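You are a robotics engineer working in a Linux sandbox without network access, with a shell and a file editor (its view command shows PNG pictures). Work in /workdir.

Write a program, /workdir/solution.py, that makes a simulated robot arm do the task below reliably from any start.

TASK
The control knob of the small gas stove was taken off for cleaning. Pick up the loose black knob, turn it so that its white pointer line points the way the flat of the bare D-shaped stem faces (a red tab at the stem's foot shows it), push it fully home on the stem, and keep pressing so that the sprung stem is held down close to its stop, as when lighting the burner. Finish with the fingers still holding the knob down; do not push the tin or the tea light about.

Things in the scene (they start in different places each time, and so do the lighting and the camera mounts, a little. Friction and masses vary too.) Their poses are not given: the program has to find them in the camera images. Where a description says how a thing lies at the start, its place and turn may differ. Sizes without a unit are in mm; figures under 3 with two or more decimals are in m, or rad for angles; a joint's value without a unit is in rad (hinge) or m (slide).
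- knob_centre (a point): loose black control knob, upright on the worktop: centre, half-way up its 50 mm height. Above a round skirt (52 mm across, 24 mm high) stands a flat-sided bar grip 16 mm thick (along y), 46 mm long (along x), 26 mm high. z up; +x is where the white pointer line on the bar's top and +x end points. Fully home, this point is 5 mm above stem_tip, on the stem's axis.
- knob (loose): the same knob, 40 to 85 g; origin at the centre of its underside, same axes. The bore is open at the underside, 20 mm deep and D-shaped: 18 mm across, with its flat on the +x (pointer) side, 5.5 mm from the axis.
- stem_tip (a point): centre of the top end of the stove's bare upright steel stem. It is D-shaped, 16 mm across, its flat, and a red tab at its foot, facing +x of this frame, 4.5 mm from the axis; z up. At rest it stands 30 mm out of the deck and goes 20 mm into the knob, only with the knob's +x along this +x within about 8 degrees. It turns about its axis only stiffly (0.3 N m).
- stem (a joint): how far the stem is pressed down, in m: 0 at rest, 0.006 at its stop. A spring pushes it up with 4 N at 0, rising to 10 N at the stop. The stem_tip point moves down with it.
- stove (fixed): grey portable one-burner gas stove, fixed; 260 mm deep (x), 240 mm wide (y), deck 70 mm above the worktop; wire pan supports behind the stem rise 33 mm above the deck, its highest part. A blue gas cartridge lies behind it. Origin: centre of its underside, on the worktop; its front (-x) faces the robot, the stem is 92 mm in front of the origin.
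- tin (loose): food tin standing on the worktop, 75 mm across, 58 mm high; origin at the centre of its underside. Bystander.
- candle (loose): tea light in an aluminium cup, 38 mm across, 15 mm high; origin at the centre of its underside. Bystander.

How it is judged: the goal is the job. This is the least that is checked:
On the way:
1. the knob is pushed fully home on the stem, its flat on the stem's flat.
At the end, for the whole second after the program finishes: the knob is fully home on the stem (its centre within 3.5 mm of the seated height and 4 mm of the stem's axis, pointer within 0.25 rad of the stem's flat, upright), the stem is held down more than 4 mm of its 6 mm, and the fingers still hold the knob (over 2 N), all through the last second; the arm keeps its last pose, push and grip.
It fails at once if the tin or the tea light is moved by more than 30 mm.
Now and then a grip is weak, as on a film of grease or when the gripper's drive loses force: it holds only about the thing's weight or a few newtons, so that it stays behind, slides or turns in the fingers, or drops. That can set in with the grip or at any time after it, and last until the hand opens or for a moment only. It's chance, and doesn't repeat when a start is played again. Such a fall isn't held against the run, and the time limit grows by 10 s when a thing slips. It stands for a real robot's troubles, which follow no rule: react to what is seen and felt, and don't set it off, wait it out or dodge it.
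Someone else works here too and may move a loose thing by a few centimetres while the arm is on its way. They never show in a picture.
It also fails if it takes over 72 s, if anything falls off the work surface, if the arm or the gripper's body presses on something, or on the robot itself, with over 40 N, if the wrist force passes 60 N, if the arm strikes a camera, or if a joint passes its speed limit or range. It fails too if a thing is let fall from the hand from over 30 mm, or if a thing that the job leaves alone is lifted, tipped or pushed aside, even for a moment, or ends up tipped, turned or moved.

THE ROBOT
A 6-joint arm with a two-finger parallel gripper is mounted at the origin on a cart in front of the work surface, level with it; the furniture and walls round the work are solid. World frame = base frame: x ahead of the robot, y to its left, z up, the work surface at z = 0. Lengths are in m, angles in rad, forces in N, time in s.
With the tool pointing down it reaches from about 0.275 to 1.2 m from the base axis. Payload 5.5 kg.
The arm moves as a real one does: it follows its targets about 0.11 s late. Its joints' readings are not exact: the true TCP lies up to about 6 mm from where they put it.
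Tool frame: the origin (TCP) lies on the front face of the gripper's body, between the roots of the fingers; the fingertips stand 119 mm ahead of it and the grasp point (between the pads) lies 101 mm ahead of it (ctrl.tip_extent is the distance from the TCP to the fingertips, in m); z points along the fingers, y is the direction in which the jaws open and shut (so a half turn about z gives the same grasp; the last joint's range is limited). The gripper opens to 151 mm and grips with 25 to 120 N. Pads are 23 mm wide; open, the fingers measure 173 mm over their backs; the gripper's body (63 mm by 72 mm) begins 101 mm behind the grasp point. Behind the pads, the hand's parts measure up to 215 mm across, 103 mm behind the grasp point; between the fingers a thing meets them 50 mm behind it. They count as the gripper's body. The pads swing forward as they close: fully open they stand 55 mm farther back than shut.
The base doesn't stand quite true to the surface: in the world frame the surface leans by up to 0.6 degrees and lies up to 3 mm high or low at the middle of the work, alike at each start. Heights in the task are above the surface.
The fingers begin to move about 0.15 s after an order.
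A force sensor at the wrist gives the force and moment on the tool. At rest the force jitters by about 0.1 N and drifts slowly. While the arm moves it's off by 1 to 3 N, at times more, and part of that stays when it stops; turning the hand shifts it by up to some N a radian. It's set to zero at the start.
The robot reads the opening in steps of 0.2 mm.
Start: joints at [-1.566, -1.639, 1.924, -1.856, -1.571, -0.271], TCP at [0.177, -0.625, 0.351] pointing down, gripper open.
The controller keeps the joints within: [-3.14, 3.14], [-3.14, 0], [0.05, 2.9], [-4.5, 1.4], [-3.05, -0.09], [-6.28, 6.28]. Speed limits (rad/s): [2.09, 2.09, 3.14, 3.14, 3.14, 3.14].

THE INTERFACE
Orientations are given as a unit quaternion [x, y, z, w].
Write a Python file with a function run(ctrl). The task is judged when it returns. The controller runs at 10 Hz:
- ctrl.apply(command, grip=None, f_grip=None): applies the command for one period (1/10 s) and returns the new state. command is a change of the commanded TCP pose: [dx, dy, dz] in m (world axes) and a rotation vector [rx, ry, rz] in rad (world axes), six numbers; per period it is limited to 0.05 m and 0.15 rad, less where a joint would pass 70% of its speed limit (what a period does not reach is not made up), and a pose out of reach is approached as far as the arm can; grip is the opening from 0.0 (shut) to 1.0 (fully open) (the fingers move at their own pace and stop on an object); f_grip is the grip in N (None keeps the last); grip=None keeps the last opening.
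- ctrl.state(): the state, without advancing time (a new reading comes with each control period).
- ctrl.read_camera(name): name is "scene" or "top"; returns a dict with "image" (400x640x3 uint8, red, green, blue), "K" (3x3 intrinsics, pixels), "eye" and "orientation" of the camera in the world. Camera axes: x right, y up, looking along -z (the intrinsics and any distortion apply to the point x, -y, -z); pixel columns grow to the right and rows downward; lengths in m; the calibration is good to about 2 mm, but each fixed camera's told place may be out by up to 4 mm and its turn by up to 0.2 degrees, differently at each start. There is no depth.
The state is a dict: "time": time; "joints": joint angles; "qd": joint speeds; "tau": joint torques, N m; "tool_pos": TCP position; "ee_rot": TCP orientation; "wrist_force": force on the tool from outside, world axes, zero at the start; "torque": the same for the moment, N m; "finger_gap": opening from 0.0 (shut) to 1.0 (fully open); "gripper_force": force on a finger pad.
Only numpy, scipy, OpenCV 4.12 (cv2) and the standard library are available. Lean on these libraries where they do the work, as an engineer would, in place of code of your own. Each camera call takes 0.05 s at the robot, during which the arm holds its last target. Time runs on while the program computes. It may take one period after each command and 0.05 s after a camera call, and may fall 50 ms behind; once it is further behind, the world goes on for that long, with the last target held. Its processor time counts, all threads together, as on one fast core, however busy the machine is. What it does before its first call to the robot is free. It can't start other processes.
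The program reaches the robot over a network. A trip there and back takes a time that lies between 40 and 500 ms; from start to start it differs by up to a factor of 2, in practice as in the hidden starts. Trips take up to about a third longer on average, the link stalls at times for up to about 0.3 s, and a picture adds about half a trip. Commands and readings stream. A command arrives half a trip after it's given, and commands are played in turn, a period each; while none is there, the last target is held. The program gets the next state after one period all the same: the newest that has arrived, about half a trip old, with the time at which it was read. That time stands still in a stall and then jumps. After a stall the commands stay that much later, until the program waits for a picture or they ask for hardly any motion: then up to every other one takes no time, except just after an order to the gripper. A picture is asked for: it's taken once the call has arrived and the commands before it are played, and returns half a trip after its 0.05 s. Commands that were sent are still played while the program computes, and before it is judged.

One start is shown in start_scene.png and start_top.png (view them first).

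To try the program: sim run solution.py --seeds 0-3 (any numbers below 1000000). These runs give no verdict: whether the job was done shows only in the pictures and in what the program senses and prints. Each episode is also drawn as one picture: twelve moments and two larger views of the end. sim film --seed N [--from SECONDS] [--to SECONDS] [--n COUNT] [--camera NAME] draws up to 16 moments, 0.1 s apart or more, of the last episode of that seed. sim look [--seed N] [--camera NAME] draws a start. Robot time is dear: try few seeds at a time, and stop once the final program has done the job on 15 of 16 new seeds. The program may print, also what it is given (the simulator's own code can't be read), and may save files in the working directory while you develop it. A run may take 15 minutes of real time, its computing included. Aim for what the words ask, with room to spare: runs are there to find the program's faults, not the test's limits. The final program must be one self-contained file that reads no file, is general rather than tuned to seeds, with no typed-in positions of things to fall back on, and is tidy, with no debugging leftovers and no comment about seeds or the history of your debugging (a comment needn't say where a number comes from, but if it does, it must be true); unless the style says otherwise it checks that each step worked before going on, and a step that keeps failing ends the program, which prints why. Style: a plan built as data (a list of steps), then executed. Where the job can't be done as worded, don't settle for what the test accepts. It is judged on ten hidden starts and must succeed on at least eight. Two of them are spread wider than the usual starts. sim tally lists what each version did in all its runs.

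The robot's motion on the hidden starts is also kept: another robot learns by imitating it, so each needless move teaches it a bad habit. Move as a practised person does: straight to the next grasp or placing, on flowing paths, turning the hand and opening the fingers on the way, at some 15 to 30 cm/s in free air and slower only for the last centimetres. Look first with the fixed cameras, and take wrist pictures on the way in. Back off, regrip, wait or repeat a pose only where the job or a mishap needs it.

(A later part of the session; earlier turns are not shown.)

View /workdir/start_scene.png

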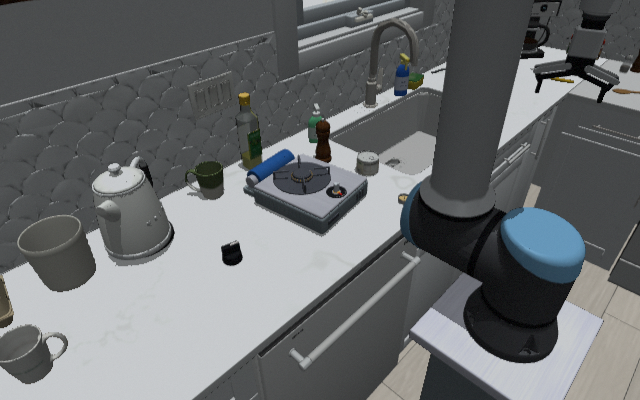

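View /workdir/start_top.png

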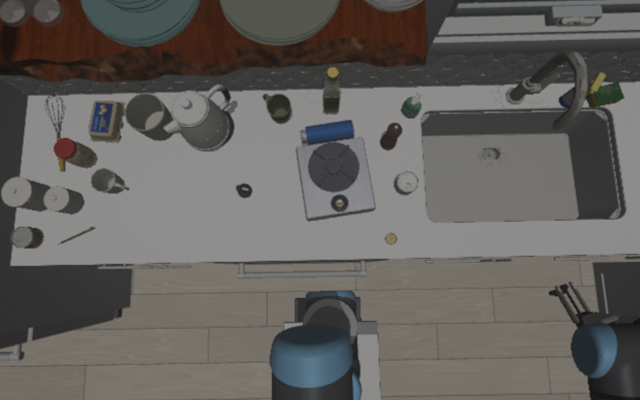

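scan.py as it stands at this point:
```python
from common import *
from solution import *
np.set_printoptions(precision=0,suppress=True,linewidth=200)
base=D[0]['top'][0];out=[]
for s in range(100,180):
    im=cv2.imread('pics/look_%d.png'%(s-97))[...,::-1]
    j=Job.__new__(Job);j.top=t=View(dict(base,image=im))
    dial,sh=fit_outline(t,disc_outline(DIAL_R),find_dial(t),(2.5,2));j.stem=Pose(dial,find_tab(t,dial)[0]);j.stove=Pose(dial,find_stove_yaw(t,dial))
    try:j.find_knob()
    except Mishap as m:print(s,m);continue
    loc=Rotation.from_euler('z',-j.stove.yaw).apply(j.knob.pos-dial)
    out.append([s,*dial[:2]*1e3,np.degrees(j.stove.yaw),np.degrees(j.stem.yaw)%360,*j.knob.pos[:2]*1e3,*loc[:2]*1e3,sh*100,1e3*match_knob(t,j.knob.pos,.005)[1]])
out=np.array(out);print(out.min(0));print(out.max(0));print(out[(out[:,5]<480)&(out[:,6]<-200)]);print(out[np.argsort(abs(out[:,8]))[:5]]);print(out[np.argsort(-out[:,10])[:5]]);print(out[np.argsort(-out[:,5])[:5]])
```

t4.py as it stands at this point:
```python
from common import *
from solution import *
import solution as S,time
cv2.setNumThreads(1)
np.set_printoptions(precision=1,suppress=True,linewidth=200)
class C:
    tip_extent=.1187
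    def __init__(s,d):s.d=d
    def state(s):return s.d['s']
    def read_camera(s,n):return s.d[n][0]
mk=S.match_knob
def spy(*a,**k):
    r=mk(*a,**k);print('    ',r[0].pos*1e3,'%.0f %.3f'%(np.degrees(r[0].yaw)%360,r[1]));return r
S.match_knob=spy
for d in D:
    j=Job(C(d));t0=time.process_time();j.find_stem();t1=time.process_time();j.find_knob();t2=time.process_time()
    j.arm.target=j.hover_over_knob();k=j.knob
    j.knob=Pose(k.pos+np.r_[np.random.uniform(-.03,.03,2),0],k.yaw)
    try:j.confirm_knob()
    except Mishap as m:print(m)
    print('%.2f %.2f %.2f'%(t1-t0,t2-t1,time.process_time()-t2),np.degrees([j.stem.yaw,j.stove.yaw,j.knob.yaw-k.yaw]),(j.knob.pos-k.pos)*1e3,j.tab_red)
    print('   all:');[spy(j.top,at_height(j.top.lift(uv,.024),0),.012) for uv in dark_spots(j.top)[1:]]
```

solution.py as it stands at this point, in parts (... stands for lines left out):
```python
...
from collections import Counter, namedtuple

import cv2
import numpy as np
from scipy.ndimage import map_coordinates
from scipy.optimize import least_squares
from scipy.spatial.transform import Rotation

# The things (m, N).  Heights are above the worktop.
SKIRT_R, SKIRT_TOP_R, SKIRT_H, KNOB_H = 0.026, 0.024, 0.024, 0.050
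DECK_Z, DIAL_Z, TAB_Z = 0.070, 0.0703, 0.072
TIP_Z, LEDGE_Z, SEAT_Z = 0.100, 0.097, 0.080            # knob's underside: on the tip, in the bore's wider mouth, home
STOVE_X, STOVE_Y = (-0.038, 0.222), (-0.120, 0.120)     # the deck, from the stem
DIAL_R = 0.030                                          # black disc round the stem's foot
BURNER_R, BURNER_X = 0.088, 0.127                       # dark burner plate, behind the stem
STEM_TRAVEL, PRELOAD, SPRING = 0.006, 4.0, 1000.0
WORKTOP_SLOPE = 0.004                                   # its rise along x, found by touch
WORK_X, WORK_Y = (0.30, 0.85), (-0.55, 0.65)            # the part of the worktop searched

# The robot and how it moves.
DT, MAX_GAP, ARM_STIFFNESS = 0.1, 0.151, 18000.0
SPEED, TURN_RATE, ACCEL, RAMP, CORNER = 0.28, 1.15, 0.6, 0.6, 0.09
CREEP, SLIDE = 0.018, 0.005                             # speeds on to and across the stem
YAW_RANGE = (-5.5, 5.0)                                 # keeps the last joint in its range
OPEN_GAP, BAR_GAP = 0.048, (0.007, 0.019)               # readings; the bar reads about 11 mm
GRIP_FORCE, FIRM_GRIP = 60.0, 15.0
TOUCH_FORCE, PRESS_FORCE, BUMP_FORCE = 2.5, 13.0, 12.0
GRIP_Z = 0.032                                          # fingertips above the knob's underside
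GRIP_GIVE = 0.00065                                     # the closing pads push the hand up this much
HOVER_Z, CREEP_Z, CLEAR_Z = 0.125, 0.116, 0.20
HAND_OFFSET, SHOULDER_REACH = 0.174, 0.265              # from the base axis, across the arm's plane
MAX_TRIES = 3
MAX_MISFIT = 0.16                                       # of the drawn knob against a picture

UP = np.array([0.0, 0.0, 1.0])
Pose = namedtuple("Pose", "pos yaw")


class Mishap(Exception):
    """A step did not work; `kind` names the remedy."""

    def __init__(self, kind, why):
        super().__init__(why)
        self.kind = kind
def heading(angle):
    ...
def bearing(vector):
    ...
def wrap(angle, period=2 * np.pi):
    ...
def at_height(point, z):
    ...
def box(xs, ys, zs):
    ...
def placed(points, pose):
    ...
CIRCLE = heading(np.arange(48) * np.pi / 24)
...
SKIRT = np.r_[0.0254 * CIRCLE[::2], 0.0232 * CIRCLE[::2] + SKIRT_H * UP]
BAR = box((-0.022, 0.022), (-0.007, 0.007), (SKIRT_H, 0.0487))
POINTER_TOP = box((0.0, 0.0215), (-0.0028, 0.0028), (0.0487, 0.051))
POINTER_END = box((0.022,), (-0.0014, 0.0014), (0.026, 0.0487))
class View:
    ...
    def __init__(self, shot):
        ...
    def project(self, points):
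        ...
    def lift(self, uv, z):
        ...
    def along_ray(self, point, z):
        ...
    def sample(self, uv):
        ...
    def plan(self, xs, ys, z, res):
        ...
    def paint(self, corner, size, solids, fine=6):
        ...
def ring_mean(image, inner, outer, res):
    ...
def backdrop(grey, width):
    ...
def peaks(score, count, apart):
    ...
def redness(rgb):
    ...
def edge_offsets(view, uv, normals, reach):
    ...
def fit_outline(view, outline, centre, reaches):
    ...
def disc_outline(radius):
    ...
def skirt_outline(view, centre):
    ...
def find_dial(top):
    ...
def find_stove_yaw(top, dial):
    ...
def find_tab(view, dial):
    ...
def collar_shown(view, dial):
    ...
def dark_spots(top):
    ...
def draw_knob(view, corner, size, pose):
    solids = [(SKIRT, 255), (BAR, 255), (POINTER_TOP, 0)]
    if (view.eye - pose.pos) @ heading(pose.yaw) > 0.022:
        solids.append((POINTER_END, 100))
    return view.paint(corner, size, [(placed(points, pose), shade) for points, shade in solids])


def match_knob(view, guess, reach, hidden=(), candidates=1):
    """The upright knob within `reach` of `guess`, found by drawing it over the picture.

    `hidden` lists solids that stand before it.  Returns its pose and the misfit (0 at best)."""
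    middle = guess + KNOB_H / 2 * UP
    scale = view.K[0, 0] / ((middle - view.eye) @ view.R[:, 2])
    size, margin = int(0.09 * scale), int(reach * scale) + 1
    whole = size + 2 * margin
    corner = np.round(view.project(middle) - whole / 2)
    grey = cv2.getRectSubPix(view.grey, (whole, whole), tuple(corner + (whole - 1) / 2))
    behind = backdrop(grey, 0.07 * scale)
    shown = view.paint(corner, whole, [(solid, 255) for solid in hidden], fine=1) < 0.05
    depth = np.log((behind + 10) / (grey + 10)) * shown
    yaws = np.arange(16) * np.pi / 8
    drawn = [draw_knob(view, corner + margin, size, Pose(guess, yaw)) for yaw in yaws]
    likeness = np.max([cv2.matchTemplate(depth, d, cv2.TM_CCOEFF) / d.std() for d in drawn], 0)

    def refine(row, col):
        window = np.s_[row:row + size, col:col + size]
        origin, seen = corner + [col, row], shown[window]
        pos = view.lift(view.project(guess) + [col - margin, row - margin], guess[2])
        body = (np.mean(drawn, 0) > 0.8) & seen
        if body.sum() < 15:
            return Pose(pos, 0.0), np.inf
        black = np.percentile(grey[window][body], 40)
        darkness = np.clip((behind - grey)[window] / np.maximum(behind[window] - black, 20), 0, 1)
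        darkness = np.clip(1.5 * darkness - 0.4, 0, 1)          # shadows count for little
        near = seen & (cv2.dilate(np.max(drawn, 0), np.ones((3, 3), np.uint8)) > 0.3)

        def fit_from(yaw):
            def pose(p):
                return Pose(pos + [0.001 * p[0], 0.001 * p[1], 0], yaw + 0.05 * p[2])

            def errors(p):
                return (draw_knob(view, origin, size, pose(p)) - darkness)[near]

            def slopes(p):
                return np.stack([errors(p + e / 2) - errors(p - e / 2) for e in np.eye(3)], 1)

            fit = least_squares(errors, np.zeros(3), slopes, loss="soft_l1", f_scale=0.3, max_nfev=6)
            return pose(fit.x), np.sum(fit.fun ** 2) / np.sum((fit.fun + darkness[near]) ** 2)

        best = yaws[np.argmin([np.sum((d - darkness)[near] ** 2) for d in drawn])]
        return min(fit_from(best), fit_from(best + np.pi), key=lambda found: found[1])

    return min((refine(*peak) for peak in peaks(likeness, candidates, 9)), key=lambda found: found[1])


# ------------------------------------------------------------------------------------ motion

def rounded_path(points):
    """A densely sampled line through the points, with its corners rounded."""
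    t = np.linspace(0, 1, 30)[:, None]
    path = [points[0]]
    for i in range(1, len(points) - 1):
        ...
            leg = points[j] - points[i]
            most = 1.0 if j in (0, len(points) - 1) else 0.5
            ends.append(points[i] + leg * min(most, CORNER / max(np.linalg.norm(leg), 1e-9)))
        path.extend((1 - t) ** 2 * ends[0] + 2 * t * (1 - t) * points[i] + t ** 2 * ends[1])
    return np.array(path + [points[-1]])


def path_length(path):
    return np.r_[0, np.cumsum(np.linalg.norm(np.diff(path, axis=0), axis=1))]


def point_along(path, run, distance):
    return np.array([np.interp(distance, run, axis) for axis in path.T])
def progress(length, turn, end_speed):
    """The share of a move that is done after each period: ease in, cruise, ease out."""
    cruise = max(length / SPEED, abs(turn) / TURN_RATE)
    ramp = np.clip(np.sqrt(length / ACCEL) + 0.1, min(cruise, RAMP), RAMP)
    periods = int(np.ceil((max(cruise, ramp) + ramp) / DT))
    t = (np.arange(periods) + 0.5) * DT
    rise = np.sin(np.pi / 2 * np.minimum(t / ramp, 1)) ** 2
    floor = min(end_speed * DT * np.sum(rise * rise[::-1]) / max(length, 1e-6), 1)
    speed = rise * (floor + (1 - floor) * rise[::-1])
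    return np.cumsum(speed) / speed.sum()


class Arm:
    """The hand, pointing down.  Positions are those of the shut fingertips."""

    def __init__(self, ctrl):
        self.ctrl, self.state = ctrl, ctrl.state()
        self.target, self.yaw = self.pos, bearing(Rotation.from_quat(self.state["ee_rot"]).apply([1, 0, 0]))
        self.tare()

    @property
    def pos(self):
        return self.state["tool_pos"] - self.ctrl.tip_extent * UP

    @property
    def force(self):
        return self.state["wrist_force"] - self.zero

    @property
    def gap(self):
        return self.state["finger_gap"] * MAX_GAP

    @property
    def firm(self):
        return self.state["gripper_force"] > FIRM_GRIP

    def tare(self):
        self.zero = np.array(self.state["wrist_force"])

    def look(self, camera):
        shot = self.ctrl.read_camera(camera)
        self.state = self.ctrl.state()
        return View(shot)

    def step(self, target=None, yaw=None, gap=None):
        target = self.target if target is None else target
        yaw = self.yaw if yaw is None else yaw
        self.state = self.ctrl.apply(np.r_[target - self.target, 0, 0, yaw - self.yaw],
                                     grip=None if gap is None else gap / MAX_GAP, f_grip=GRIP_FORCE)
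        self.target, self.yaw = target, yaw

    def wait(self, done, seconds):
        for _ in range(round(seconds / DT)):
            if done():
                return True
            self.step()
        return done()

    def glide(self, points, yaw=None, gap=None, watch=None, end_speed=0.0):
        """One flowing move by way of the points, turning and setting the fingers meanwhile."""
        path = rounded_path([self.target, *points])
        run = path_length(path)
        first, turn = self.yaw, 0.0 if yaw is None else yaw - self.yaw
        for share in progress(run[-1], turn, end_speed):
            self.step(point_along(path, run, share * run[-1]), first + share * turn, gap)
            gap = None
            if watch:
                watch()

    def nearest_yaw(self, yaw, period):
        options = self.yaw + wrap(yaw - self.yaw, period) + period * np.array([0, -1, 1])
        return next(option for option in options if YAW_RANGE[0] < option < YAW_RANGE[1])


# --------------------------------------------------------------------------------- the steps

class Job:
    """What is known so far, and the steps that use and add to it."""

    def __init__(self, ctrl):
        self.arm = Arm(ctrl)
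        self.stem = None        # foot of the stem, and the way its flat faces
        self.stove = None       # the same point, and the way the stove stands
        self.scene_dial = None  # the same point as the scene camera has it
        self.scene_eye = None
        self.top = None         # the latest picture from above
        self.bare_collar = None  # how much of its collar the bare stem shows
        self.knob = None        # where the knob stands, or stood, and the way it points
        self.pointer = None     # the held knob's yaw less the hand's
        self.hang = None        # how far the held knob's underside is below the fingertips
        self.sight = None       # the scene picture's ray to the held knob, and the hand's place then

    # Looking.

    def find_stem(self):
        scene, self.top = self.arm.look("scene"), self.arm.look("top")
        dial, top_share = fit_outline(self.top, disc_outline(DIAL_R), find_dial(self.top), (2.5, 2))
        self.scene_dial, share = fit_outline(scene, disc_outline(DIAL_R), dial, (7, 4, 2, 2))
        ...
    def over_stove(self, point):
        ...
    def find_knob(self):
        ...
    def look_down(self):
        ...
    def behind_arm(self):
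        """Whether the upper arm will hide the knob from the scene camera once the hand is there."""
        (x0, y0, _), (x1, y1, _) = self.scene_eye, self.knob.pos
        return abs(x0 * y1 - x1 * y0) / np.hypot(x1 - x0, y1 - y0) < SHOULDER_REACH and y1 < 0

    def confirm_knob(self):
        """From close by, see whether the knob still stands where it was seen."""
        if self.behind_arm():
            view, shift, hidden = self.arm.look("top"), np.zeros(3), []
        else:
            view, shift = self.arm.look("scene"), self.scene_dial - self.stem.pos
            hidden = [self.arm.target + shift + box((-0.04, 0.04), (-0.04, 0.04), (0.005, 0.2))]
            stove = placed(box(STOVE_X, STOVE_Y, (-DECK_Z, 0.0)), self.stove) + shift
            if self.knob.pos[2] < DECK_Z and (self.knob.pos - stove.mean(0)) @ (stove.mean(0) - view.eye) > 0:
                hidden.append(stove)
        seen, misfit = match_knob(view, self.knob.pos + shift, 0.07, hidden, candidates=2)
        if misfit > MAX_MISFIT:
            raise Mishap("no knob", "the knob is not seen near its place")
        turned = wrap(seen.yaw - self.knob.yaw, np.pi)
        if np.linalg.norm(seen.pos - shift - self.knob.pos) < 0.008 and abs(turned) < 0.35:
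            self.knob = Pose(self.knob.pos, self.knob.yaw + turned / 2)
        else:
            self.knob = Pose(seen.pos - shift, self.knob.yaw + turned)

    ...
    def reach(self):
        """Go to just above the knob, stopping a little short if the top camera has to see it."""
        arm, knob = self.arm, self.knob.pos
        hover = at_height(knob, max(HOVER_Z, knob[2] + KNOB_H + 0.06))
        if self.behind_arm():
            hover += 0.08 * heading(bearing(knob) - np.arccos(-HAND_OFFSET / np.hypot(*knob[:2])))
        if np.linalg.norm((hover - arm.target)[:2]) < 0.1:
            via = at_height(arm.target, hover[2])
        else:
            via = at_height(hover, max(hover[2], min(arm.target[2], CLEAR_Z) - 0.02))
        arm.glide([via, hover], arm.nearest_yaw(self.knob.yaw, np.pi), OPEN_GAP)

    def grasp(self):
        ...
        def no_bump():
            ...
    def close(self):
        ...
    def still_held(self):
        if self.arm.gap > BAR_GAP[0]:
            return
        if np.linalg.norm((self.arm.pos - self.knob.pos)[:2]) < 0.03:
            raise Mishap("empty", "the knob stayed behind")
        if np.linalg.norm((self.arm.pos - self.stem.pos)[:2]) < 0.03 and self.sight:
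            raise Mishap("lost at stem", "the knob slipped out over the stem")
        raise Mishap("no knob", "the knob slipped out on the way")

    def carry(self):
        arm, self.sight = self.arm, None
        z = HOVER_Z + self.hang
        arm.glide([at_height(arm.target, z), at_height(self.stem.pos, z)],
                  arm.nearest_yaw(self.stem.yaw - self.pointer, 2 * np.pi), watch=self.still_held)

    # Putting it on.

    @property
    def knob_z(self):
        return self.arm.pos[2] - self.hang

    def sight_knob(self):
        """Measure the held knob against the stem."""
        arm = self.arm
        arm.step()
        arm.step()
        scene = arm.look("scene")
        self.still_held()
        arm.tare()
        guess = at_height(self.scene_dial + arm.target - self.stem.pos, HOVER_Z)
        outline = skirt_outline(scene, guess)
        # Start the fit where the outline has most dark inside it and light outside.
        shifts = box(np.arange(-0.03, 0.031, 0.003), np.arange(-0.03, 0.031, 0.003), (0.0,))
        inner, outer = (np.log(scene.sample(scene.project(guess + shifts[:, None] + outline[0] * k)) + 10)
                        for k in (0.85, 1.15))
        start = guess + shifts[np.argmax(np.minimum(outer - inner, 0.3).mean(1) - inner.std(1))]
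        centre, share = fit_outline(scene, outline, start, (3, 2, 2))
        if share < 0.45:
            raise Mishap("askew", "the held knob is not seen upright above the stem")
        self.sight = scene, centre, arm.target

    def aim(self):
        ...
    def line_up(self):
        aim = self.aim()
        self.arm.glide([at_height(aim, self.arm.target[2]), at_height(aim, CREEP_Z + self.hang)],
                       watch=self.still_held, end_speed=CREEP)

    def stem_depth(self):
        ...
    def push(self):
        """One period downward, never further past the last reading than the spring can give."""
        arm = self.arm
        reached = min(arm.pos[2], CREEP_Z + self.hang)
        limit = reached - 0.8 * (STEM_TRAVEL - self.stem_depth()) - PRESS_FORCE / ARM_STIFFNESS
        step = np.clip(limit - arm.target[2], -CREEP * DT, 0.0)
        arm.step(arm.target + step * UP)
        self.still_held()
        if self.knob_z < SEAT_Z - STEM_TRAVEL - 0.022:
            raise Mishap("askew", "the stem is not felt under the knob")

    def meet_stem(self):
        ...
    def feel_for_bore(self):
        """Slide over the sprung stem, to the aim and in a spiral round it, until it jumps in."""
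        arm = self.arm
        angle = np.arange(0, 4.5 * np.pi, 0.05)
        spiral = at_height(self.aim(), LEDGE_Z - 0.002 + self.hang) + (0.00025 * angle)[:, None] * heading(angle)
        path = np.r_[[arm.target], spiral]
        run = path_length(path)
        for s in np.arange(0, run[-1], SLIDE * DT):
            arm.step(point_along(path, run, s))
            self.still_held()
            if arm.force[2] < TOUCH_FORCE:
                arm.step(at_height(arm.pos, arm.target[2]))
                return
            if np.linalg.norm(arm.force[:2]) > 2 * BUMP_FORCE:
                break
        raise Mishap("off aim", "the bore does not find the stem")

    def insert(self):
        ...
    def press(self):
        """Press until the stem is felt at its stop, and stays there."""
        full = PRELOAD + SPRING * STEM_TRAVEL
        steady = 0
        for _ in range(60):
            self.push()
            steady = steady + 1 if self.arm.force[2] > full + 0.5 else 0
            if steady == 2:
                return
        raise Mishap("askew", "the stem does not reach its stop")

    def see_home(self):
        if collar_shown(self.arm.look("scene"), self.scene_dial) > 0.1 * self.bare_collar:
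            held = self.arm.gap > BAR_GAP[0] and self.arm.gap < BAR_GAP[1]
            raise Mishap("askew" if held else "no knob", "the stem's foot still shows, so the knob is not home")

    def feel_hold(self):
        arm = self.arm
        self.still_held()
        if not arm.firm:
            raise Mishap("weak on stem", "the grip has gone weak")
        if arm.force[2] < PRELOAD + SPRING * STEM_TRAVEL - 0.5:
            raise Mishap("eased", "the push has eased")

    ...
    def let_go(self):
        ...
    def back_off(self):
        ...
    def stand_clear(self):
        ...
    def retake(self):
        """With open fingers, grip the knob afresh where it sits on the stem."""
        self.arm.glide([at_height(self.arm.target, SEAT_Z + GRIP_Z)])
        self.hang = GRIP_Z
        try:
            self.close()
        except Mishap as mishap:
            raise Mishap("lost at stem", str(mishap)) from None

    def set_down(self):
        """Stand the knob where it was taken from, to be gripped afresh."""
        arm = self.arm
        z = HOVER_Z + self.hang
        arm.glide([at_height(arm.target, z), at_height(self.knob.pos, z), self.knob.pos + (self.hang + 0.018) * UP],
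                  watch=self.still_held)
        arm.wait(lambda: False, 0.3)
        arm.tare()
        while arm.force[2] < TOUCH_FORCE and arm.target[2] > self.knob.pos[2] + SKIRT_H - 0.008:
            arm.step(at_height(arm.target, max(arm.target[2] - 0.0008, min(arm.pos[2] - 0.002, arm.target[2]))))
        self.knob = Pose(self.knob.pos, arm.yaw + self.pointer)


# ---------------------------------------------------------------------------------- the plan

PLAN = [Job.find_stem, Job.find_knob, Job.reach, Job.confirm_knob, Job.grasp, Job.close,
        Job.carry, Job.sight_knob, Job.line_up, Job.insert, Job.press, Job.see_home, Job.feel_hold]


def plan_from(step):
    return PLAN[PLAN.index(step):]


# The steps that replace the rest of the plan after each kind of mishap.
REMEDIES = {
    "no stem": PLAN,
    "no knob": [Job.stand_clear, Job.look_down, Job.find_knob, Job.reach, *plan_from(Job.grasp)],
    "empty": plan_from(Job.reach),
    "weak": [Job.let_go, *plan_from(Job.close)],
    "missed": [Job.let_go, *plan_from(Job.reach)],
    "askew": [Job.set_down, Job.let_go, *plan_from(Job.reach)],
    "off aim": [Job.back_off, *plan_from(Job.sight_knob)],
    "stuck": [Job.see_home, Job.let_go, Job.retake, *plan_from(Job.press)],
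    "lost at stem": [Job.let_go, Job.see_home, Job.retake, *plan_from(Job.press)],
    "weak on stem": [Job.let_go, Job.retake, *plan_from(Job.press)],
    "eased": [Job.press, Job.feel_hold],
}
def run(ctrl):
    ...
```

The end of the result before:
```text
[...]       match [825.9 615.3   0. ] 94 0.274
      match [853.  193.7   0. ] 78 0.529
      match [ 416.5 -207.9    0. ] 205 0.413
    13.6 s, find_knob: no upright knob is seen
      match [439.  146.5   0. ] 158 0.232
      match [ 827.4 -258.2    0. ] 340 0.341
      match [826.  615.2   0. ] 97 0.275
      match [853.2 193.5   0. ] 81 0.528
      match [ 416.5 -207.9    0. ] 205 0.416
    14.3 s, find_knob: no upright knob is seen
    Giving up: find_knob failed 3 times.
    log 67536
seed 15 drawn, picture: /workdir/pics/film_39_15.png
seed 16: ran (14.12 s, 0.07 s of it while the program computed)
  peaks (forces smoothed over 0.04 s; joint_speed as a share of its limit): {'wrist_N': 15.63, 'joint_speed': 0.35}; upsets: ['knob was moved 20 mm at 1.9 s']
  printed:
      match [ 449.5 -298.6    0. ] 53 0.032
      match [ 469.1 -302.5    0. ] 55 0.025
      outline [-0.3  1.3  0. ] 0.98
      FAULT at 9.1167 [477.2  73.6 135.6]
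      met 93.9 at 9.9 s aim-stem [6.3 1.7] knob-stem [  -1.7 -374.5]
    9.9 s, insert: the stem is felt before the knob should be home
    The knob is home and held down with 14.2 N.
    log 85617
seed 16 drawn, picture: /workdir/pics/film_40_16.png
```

```bash
cd /workdir; python3 - <<'E'
import pickle,numpy as np,cv2
from solution import View
o=[]
def add(k,i,P):
    d=pickle.load(open('logs/%s.pkl'%k,'rb'))[1][i][1];v=View(d);x,y=np.round(v.project(np.array(P))).astype(int)
    o.append(cv2.resize(d['image'][y-40:y+40,x-40:x+40,::-1],None,fx=6,fy=6,interpolation=0))
add('58721',0,[.628,-.136,.025]);add('58721',2,[.628,-.136,.025]);add('58721',3,[.628,-.136,.025]);add('58721',4,[.588,-.34,.025]);add('67536',3,[.44,.146,.025]);add('67536',2,[.44,.146,.025])
cv2.imwrite('z.png',np.vstack([np.hstack(o[:3]),np.hstack(o[3:])]))
E
sim film --seed 14 --from 10.4 --to 12 --n 16; sim film --seed 15 --from 7.1 --to 8.7 --n 16
```

View /workdir/z.png

```text
picture: /workdir/pics/part_0_14.png
picture: /workdir/pics/part_1_15.png
```

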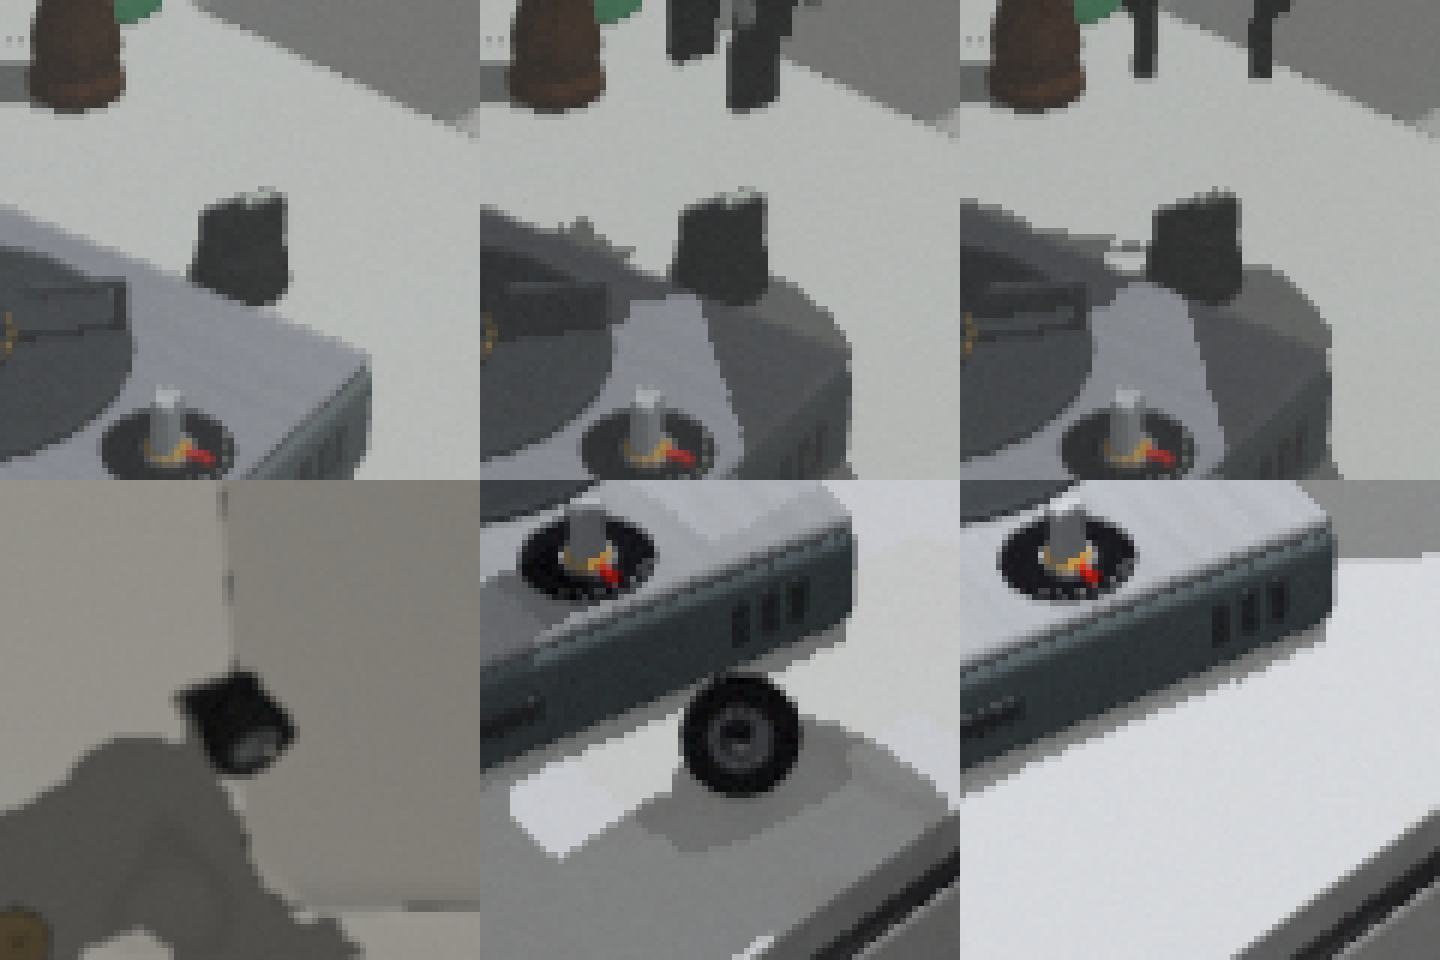

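```bash
cd /workdir; cat > t5.py <<'E'
import pickle,glob,sys,time
from solution import *
import solution as S
cv2.setNumThreads(1)
np.set_printoptions(precision=1,suppress=True,linewidth=200)
class C:
    tip_extent=.1187
    def __init__(s,p):s.p=p;s.i=0
    def state(s):return s.p[max(s.i-1,0)][2]
    def read_camera(s,n):
        if s.i<2: s.i+=1;return next(d for m,d,*_ in s.p[:2] if m==n)
        return s.p[2][1]
mk=S.match_knob;last=[]
def spy(*a,**k):
    r=mk(*a,**k);last[:]=[r];return r
S.match_knob=spy
rng=np.random.default_rng(0)
for f in sorted(glob.glob('logs/*.pkl')):
    rows,pics=pickle.load(open(f,'rb'))
    j=Job(C(pics));j.find_stem();j.find_knob();k=j.knob;m0=last[0][1]
    j.behind_arm=lambda:pics[2][0]=='top'
    j.arm.target=pics[0][2]['tool_pos']-[0,0,.1187]+sum(r[0][:3] for r in rows[:pics[2][3]])
    out=[];t0=time.process_time()
    for n in range(8):
        j.knob=Pose(k.pos+np.r_[rng.uniform(-.025,.025,2),0]*(n>0),k.yaw)
        try:j.confirm_knob()
        except Mishap as m:pass
        p,m=last[0];sh=(j.scene_dial-j.stem.pos)*(pics[2][0]=='scene')
        out.append([*(p.pos-sh-k.pos)[:2]*1e3,np.degrees(wrap(p.yaw-k.yaw)),m*100])
    out=np.array(out);print(f[5:10],pics[2][0],'%.3f'%m0,np.median(out,0),'spread',np.ptp(out,axis=0),'%.2f'%((time.process_time()-t0)/8),'minforce %.0f'%min([r[3]['gripper_force'] for r in rows if 7<r[3]['finger_gap']*151<19][2:] or [0]))
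E
OMP_NUM_THREADS=1 python3 t5.py
```

```text
00702 top 0.023 [-3.6 16.9 -2.4  2.8] spread [0.2 0.3 4.3 0.1] 0.03 minforce 61
00933 top 0.025 [-19.3 -12.5   2.6  13.3] spread [0.4 0.4 3.5 3.8] 0.03 minforce 61
05846 scene 0.052 [ 0.2  1.1 16.9  4.4] spread [0.3 0.5 4.2 0.5] 0.03 minforce 61
15245 scene 0.032 [-0.  -1.5 -1.3  3. ] spread [0.2 0.3 1.1 0.2] 0.04 minforce 61
18399 scene 0.033 [  1.7  -2.2 -16.    2.1] spread [0.2 0.2 2.4 0.2] 0.03 minforce 61
18494 scene 0.032 [0.5 1.1 1.5 3.2] spread [0.1 0.2 1.9 0.4] 0.03 minforce 61
25319 top 0.025 [-0.7 -0.9 -1.7  2.9] spread [0.4 0.3 8.8 0.2] 0.03 minforce 5
28095 scene 0.038 [ 2.9 -2.2 12.8  1.5] spread [0.5 0.6 5.7 0.1] 0.03 minforce 61
31964 scene 0.031 [ 0.6  1.3 -5.1  1.4] spread [0.2 0.2 1.6 0.4] 0.03 minforce 61
36403 scene 0.018 [-17.6 -26.    2.6   3. ] spread [0.3 0.5 7.  0.9] 0.03 minforce 0
52886 top 0.031 [-14.5   7.   -0.4   3.4] spread [0.2 0.1 1.8 0.2] 0.03 minforce 61
58721 scene 0.040 [ 10.2 -12.9  58.1  13. ] spread [12.3 14.4 51.3 12.7] 0.03 minforce 0
61014 scene 0.018 [-0.4  1.1 -1.1  2.1] spread [0.2 0.3 1.4 0.5] 0.03 minforce 61
67536 scene 0.019 [-2.7  2.2 -2.6  3.3] spread [0.6 0.9 1.7 0.3] 0.03 minforce 0
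70993 top 0.036 [-1.  -0.4 -0.2  3.3] spread [0.1 0.2 1.8 0.3] 0.03 minforce 61
82437 scene 0.045 [ 1.8 -0.9 -5.3  3.4] spread [0.5 0.5 0.7 0.2] 0.03 minforce 61
83020 top 0.045 [16.7 -9.   0.8  4.5] spread [0.3 0.3 3.  0.3] 0.03 minforce 61
85617 top 0.032 [19.4 -4.1  1.7  2.7] spread [0.4 0.2 4.  0.2] 0.03 minforce 9
87161 scene 0.045 [11.8  8.6  9.2  2.4] spread [0.7 0.6 2.7 0.1] 0.03 minforce 61
89971 scene 0.026 [ 0.6 -1.9 -4.1  2.5] spread [0.2 0.3 2.7 0.4] 0.03 minforce 61
94429 scene 0.040 [-13.   21.1   3.8   1.9] spread [0.1 0.1 2.1 0.3] 0.04 minforce 61
```

```bash
cd /workdir; python3 - <<'E'
s=open('solution.py').read()
def rep(a,b):
    global s
    assert s.count(a)==1,a
    s=s.replace(a,b)
def between(a,b,new):
    global s
    i=s.index(a);j=s.index(b,i);s=s[:i]+new+s[j:]
between('def match_knob','# ------------------------------------------------------------------------------------ motion','''def match_knob(view, guess, reach, hidden=()):
    """The upright knob within `reach` of `guess`, found by drawing it over the picture.

    `hidden` lists solids that stand before it.  Returns its pose and the misfit (0 at best)."""
    middle = guess + KNOB_H / 2 * UP
    scale = view.K[0, 0] / ((middle - view.eye) @ view.R[:, 2])
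    size, margin = int(0.09 * scale), int(reach * scale) + 1
    whole = size + 2 * margin
    corner = np.round(view.project(middle) - whole / 2)
    grey = cv2.getRectSubPix(view.grey, (whole, whole), tuple(corner + (whole - 1) / 2))
    behind = backdrop(grey, 0.07 * scale)
    shown = np.float32(view.paint(corner, whole, [(solid, 255) for solid in hidden], fine=1) < 0.05)
    yaws = np.arange(16) * np.pi / 8
    drawn = [draw_knob(view, corner + margin, size, Pose(guess, yaw)) for yaw in yaws]
    mean = np.mean(drawn, 0)
    near = np.float32(cv2.dilate(np.max(drawn, 0), np.ones((3, 3), np.uint8)) > 0.3)

    def swept(image, pattern):
        return cv2.matchTemplate(image * shown, pattern, cv2.TM_CCORR)

    # How black the knob looks varies: take that from the likeliest spots and keep the best.
    areas = np.array([swept(shown, d * d) for d in drawn])
    tries = []
    for row, col in peaks(swept(np.log((behind + 10) / (grey + 10)), mean - mean.mean()), 3, 9):
        window = np.s_[row:row + size, col:col + size]
        body = grey[window][mean * shown[window] > 0.8]
        if body.size:
            black = np.percentile(body, 40)
            dark = np.clip(1.1 - 1.5 * (grey - black) / np.maximum(behind - black, 20), 0, 1)
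            misfits = areas + swept(dark * dark, near) - 2 * np.array([swept(dark, d) for d in drawn])
            misfits = np.where(areas > 0.35 * np.sum(mean * mean), misfits / (areas + 1), np.inf)
            tries.append((misfits.min(), np.unravel_index(misfits.argmin(), misfits.shape), dark))
    if not tries:
        return Pose(guess, 0.0), np.inf
    _, (turn, row, col), dark = min(tries, key=lambda attempt: attempt[0])
    window = np.s_[row:row + size, col:col + size]
    used = near * shown[window] > 0
    pos = view.lift(view.project(guess) + [col - margin, row - margin], guess[2])

    def refine(yaw):
        def pose(p):
            return Pose(pos + [0.001 * p[0], 0.001 * p[1], 0], yaw + 0.05 * p[2])

        def errors(p):
            return (draw_knob(view, corner + [col, row], size, pose(p)) - dark[window])[used]

        def slopes(p):
            return np.stack([errors(p + e / 2) - errors(p - e / 2) for e in np.eye(3)], 1)

        fit = least_squares(errors, np.zeros(3), slopes, loss="soft_l1", f_scale=0.3, max_nfev=8)
        return pose(fit.x), np.sum(fit.fun ** 2) / (areas[turn, row, col] + 1)

    return min(refine(yaws[turn]), refine(yaws[turn] + np.pi), key=lambda found: found[1])


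''')
rep("hidden, candidates=2)","hidden)")
open('solution.py','w').write(s)
E
OMP_NUM_THREADS=1 python3 t5.py;  OMP_NUM_THREADS=1 python3 scan.py | tail -12; OMP_NUM_THREADS=1 python3 t4.py 2>&1 | head -3
```

```text
00702 top 0.022 [-3.6 17.  -2.7  2.8] spread [0.2 0.3 4.4 0.3] 0.02 minforce 61
00933 top 0.025 [-19.2 -12.6   2.5  13.7] spread [ 0.6  0.3 13.8  5.7] 0.02 minforce 61
05846 scene 0.051 [ 0.1  1.2 17.1  4.3] spread [0.3 0.2 4.  0.6] 0.02 minforce 61
15245 scene 0.031 [-0.  -1.5 -1.2  3.1] spread [0.2 0.2 0.9 0.2] 0.02 minforce 61
18399 scene 0.032 [  1.7  -2.2 -15.3   2.1] spread [0.1 0.1 1.4 0.3] 0.02 minforce 61
18494 scene 0.031 [0.5 1.1 1.4 3.1] spread [0.2 0.2 1.7 0.4] 0.02 minforce 61
25319 top 0.025 [-0.8 -0.8  0.7  2.7] spread [0.3 0.3 5.  1. ] 0.02 minforce 5
28095 scene 0.037 [ 2.9 -2.2 13.3  1.5] spread [0.6 0.7 5.8 0.1] 0.02 minforce 61
31964 scene 0.031 [ 0.6  1.3 -5.1  1.4] spread [0.2 0.2 1.3 0.4] 0.02 minforce 61
36403 scene 0.018 [-17.6 -25.9   3.    3. ] spread [0.5 0.5 2.2 0.6] 0.02 minforce 0
52886 top 0.030 [-14.6   6.9   0.7   3.4] spread [0.1 0.2 2.  0.2] 0.02 minforce 61
58721 scene 0.040 [-0.2 -0.7  4.6  1. ] spread [0.2 0.3 1.6 0.2] 0.02 minforce 0
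61014 scene 0.018 [-0.5  1.1 -0.6  2.1] spread [0.1 0.3 2.  0.4] 0.02 minforce 61
67536 scene 0.018 [-2.3  1.8 -2.9  3.3] spread [0.7 1.  1.2 0.3] 0.02 minforce 0
70993 top 0.035 [-1.  -0.4 -0.3  3.3] spread [0.2 0.2 3.7 0.5] 0.02 minforce 61
82437 scene 0.045 [ 1.7 -0.8 -5.2  3.2] spread [0.7 0.8 0.5 0.3] 0.02 minforce 61
83020 top 0.044 [16.7 -9.   0.8  4.5] spread [0.2 0.2 2.4 0.3] 0.02 minforce 61
85617 top 0.032 [19.4 -4.1  1.7  2.6] spread [0.4 0.2 3.6 0.3] 0.02 minforce 9
87161 scene 0.045 [11.8  8.6  8.5  2.4] spread [0.6 0.6 3.2 0.2] 0.02 minforce 61
89971 scene 0.026 [ 0.6 -1.9 -4.1  2.5] spread [0.2 0.3 2.7 0.3] 0.02 minforce 61
94429 scene 0.039 [-13.   21.1   3.9   2. ] spread [0.2 0.1 1.5 0.2] 0.02 minforce 61
 [ 175.  400.   22.  -11.  143.  572. -190.  210. -174.   90.   38.]
 [ 120.  482.   41.    3.  189.  545. -135.   54. -179.   92.   34.]]
[[ 136.  511.   55.   -6.  197.  643. -228.  161. -268.   88.   69.]
 [ 117.  452.   80.   -6.  175.  461. -193.   38. -271.   92.   67.]
 [ 162.  398.  -11.    6.  150.  603.  283.  234.  271.   90.   64.]
 [ 101.  499.   46.    0.  166.  433.  486.  -66.  439.   85.   60.]
 [ 146.  511.  123.   -4.  203.  406.  313. -116.  183.   83.   59.]]
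[[ 126.  497.  119.   12.  167.  678. -132.  125. -284.   92.   39.]
 [ 133.  478.   95.    2.  187.  652. -147.  164. -250.   88.   28.]
 [ 136.  511.   55.   -6.  197.  643. -228.  161. -268.   88.   69.]
 [ 168.  412.   33.    6.  192.  625. -244.  185. -296.   92.   24.]
 [ 127.  479.  -50.    9.  176.  610. -245.   99. -213.   88.   33.]]
     [ 426.6 -121.2    0. ] 359 0.031
Traceback (most recent call last):
  File "/workdir/t4.py", line 17, in <module>
```

```bash
cd /workdir; python3 - <<'E'
s=open('solution.py').read()
def rep(a,b):
    global s
    assert s.count(a)==1,a
    s=s.replace(a,b)
def between(a,b,new):
    global s
    i=s.index(a);j=s.index(b,i);s=s[:i]+new+s[j:]
between('# The things (m, N)','UP = np.array','''# The things (m, N).  Heights are above the worktop.
SKIRT_R, SKIRT_TOP_R, SKIRT_H, KNOB_H = 0.026, 0.024, 0.024, 0.050
DECK_Z, DIAL_Z, TAB_Z = 0.070, 0.0703, 0.072
TIP_Z, LEDGE_Z, SEAT_Z = 0.100, 0.097, 0.080    # the knob: on the tip, in its bore's wider mouth, home
STOVE_X, STOVE_Y = (-0.038, 0.222), (-0.12, 0.12)   # the deck, from the stem
DIAL_R = 0.030                                  # black disc round the stem's foot
BURNER_R, BURNER_X = 0.088, 0.127               # dark burner plate, behind the stem
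STEM_TRAVEL, PRELOAD, SPRING, STOP_FORCE = 0.006, 4.0, 1000.0, 10.0
WORKTOP_SLOPE = 0.004                           # its rise along x, found by touch
WORK_X, WORK_Y = (0.30, 0.85), (-0.55, 0.65)    # the part of the worktop that is searched

# The robot.
DT, MAX_GAP = 0.1, 0.151
YAW_RANGE = (-5.5, 5.0)                         # keeps the last joint in its range
HAND_OFFSET, ARM_OFFSET = 0.174, 0.265          # sideways from the base axis: hand, upper arm with a margin
MIN_RADIUS = 0.36                               # keeps the hand's path away from the base
GRIP_GIVE = 0.00065                             # the closing pads push the hand up this much

# How the job is done.
SPEED, TURN_RATE, ACCEL, RAMP, CORNER = 0.28, 1.15, 0.6, 0.6, 0.09
CREEP, SLIDE = 0.018, 0.005                     # speeds on to and across the stem
OPEN_GAP, BAR_GAP = 0.048, (0.007, 0.019)       # readings; the firmly held bar reads 12 mm
GRIP_FORCE, FIRM_GRIP, TOUCH_FORCE, BUMP_FORCE = 60.0, 15.0, 2.5, 12.0
GRIP_Z = 0.032                                  # fingertips above the knob's underside
HOVER_Z, CREEP_Z, CLEAR_Z = 0.125, 0.116, 0.20
PRESS_LEAD = 0.001                              # a target this far past the stop presses with some 16 N
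MAX_MISFIT = 0.12                               # of the drawn knob against a picture
MAX_TRIES = 3

''')
rep("SHOULDER_REACH and","ARM_OFFSET and")
rep("- PRESS_FORCE / ARM_STIFFNESS","- PRESS_LEAD")
rep('''        full = PRELOAD + SPRING * STEM_TRAVEL
''','')
rep("> full + 0.5","> STOP_FORCE + 1.5")
rep("< PRELOAD + SPRING * STEM_TRAVEL - 0.5","< STOP_FORCE")
rep('''        if np.linalg.norm((hover - arm.target)[:2]) < 0.1:
            via = at_height(arm.target, hover[2])
        else:
            via = at_height(hover, max(hover[2], min(arm.target[2], CLEAR_Z) - 0.02))
        arm.glide([via, hover],''','''        if np.linalg.norm((hover - arm.target)[:2]) < 0.1:
            via = [at_height(arm.target, hover[2])]
        else:
            above = at_height(hover, max(hover[2], min(arm.target[2], CLEAR_Z) - 0.02))
            via = [*round_base(arm.target, above), above]
        arm.glide([*via, hover],''')
rep('''def path_length(''','''def round_base(start, end):
    """A waypoint, if the straight line would pass too near the base."""
    line = np.linspace(start, end, 21)
    radii = np.linalg.norm(line[:, :2], axis=1)
    i = np.argmin(radii)
    if radii[i] > MIN_RADIUS or i in (0, len(line) - 1):
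        return []
    return [at_height(line[i] * (MIN_RADIUS + 0.02) / radii[i], line[i, 2])]


def path_length(''')
between('        self.stem = None ','    # Looking.','''        self.top = None             # the latest picture from above
        self.stem = None            # foot of the stem, and the way its flat faces
        self.stove = None           # the same point, and the way the stove stands
        self.scene_dial = None      # the same point as the scene camera has it
        self.scene_eye = None
        self.bare_collar = None     # how much of its collar the bare stem shows
        self.knob = None            # where the knob stands, or stood, and the way it points
        self.pointer = None         # the held knob's yaw less the hand's
        self.hang = None            # how far the held knob's underside is below the fingertips
        self.sight = None           # picture of the held knob, its place in it, the hand's place
        self.over_stem = None       # where the hand last had the knob on the stem's axis

''')
rep("arm, self.sight = self.arm, None","arm, self.over_stem = self.arm, None")
rep("if np.linalg.norm((self.arm.pos - self.stem.pos)[:2]) < 0.03 and self.sight:","if self.over_stem is not None and np.linalg.norm((self.arm.pos - self.over_stem)[:2]) < 0.03:")
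rep("        aim = self.aim()\n        self.arm.glide([at_height(aim, self","        aim = self.over_stem = self.aim()\n        self.arm.glide([at_height(aim, self")
rep('''                arm.step(at_height(arm.pos, arm.target[2]))
''','''                self.over_stem = at_height(arm.pos, arm.target[2])
                arm.step(self.over_stem)
''')
rep("self.arm.glide([at_height(self.arm.target, SEAT_Z + GRIP_Z)])","self.arm.glide([at_height(self.over_stem, self.arm.target[2]), at_height(self.over_stem, SEAT_Z + GRIP_Z)])")
rep("held = self.arm.gap > BAR_GAP[0] and self.arm.gap < BAR_GAP[1]","held = BAR_GAP[0] < self.arm.gap < BAR_GAP[1]")
between("        arm.wait(lambda: False, 0.3)","        self.knob = Pose(self.knob.pos, arm.yaw","""        arm.wait(lambda: np.linalg.norm(arm.pos - arm.target) < 0.0005, 1.0)
        arm.tare()
        for _ in range(80):
            if arm.force[2] > TOUCH_FORCE:
                break
            arm.step(arm.target + np.clip(arm.pos[2] - 0.0022 - arm.target[2], -0.0008, 0.0) * UP)
""")
open('solution.py','w').write(s)
E
cat > fault2.py <<'E'

# one-off faults, by name
def once(name):
    if name in FAULTS: FAULTS.remove(name);print('  FAULT',name);return True
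def wrapstep(name,pre=None,post=None):
    f=getattr(Job,name)
    def g(s):
        if pre:pre(s)
        f(s)
        if post:post(s)
    g.__name__=name
    for L in [PLAN,*REMEDIES.values()]:
        L[:]=[g if x is f else x for x in L]
def off(s):
    if once('aim2.5'): a,b,c=s.sight;s.sight=(a,b,c+[.0018,.0018,0])
    elif once('aim6'): a,b,c=s.sight;s.sight=(a,b,c+[-.004,.0045,0])
    elif once('askew'): raise Mishap('askew','injected')
wrapstep('sight_knob',post=off)
def wk(s):
    if once('weakstem'): raise Mishap('weak on stem','injected')
    if once('loststem'):
        s.let_go();s.arm.glide([s.arm.target+.035*UP]);s.arm.step(gap=0);s.arm.wait(lambda:s.arm.gap<.005,1)
wrapstep('feel_hold',pre=wk)
def wk2(s):
    if once('weak'): raise Mishap('weak','injected')
wrapstep('close',post=wk2)
E
t(){ (cat solution.py spy.py; echo "FAULTS='$2'.split()"; cat fault2.py logwrap.py) > dev$1.py; sim run dev$1.py --seeds $1 | grep -v '^1 run'; }
t 14 "aim2.5 weakstem"; t 101 "weak aim6 loststem"; t 17 "askew"
(cat solution.py spy.py fault.py; echo "WHEN=lambda j,a:hd(a,j.knob.pos)>.03; HOLD=3; WIDE=.02"; cat logwrap.py) > dev.py; sim run dev.py --seeds 3
```

```text
seed 14: ran (19.47 s, 0.06 s of it while the program computed)
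  peaks (forces smoothed over 0.04 s; joint_speed as a share of its limit): {'wrist_N': 20.38, 'joint_speed': 0.35}
  printed:
      match [ 628.4 -136.1    0. ] 254 0.040
      match [ 628.7 -135.8    0. ] 258 0.009
      outline [-0.6  0.1  0. ] 0.91
      FAULT aim2.5
      met 99.5 at 9.9 s aim-stem [14.4 -1.3] knob-stem [ 135.  -194.8]
    9.9 s, insert: the knob has shifted in the fingers
      outline [-2.6 -0.8  0. ] 0.98
      met 78.8 at 14.4 s aim-stem [11.6 -2.2] knob-stem [ 135.  -194.8]
      FAULT weakstem
    15.3 s, feel_hold: injected
    The knob is home and held down with 18.0 N.
    log 58721
seed 14 drawn, picture: /workdir/pics/film_41_14.png
seed 101: ran (28.16 s, 0.07 s of it while the program computed)
  peaks (forces smoothed over 0.04 s; joint_speed as a share of its limit): {'wrist_N': 22.78, 'joint_speed': 0.37}
  printed:
      match [445.1 486.8   0. ] 96 0.038
      match [443.4 492.7   0. ] 93 0.016
      FAULT weak
    7.7 s, close: injected
      outline [-1.2  0.3  0. ] 0.96
      FAULT aim6
      met 100.7 at 14.3 s aim-stem [0.2 1.2] knob-stem [-84.3 444.1]
    14.3 s, insert: the knob has shifted in the fingers
      outline [-2.3  1.2  0. ] 0.98
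      met 95.0 at 18.0 s aim-stem [ 2.3 -1.2] knob-stem [-84.3 444.1]
      met 80.1 at 20.2 s aim-stem [ 4.2 -3.1] knob-stem [-84.3 444.1]
      FAULT loststem
    23.1 s, feel_hold: the knob slipped out over the stem
    The knob is home and held down with 22.3 N.
    log 34360
seed 101 drawn, picture: /workdir/pics/film_42_101.png
seed 17: ran (28.05 s, 0.07 s of it while the program computed)
  peaks (forces smoothed over 0.04 s; joint_speed as a share of its limit): {'wrist_N': 21.07, 'joint_speed': 0.5}
  printed:
      match [415.8 350.3   0. ] 21 0.019
      match [419.7 353.5   0. ] 18 0.011
      outline [-2.5  3.9  0. ] 0.98
      FAULT askew
    10.1 s, sight_knob: injected
      match [403.8 357.7  -0. ] 157 0.027
      outline [-0.7  0.2  0. ] 0.96
      met 80.2 at 25.7 s aim-stem [-2.3 -0.2] knob-stem [-114.9  353.4]
    The knob is home and held down with 20.6 N.
    log 69327
seed 17 drawn, picture: /workdir/pics/film_43_17.png
seed 3: ran (17.09 s, 0.44 s of it while the program computed)
  peaks (forces smoothed over 0.04 s; joint_speed as a share of its limit): {'wrist_N': 13.47, 'joint_speed': 0.37}; upsets: ['knob was moved 25 mm at 4.5 s']
  printed:
      match [565.5 438.5   0. ] 260 0.039
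      match [553.7 464.3   0. ] 264 0.018
      FAULT at 8.2667 [552.5 458.2  80.3]
    9.1 s, carry: the knob slipped out on the way
      match [440.  356.7   0. ] 20 0.152
      match [ 823.2 -224.1    0. ] 315 0.228
      match [ 568.3 -441.     0. ] 157 0.238
      match [826.4 607.8   0. ] 88 0.228
      match [ 481.7 -323.3    0. ] 349 0.238
    11.8 s, find_knob: no upright knob is seen
      match [440.1 356.3   0. ] 24 0.156
      match [ 823.2 -224.2    0. ] 135 0.230
      match [826.5 608.    0. ] 90 0.227
      match [839.8 361.2   0. ] 359 0.410
      match [ 609.6 -259.6    0. ] 198 0.460
    14.1 s, find_knob: no upright knob is seen
      match [440.2 356.6   0. ] 20 0.153
      match [ 822.8 -224.2    0. ] 136 0.228
      match [826.6 607.8   0. ] 90 0.232
      match [839.8 361.2   0. ] 359 0.407
      match [ 609.8 -260.     0. ] 200 0.442
    15.6 s, find_knob: no upright knob is seen
    Giving up: find_knob failed 3 times.
    log 94429
seed 3 drawn, picture: /workdir/pics/film_44_3.png
1 run
```

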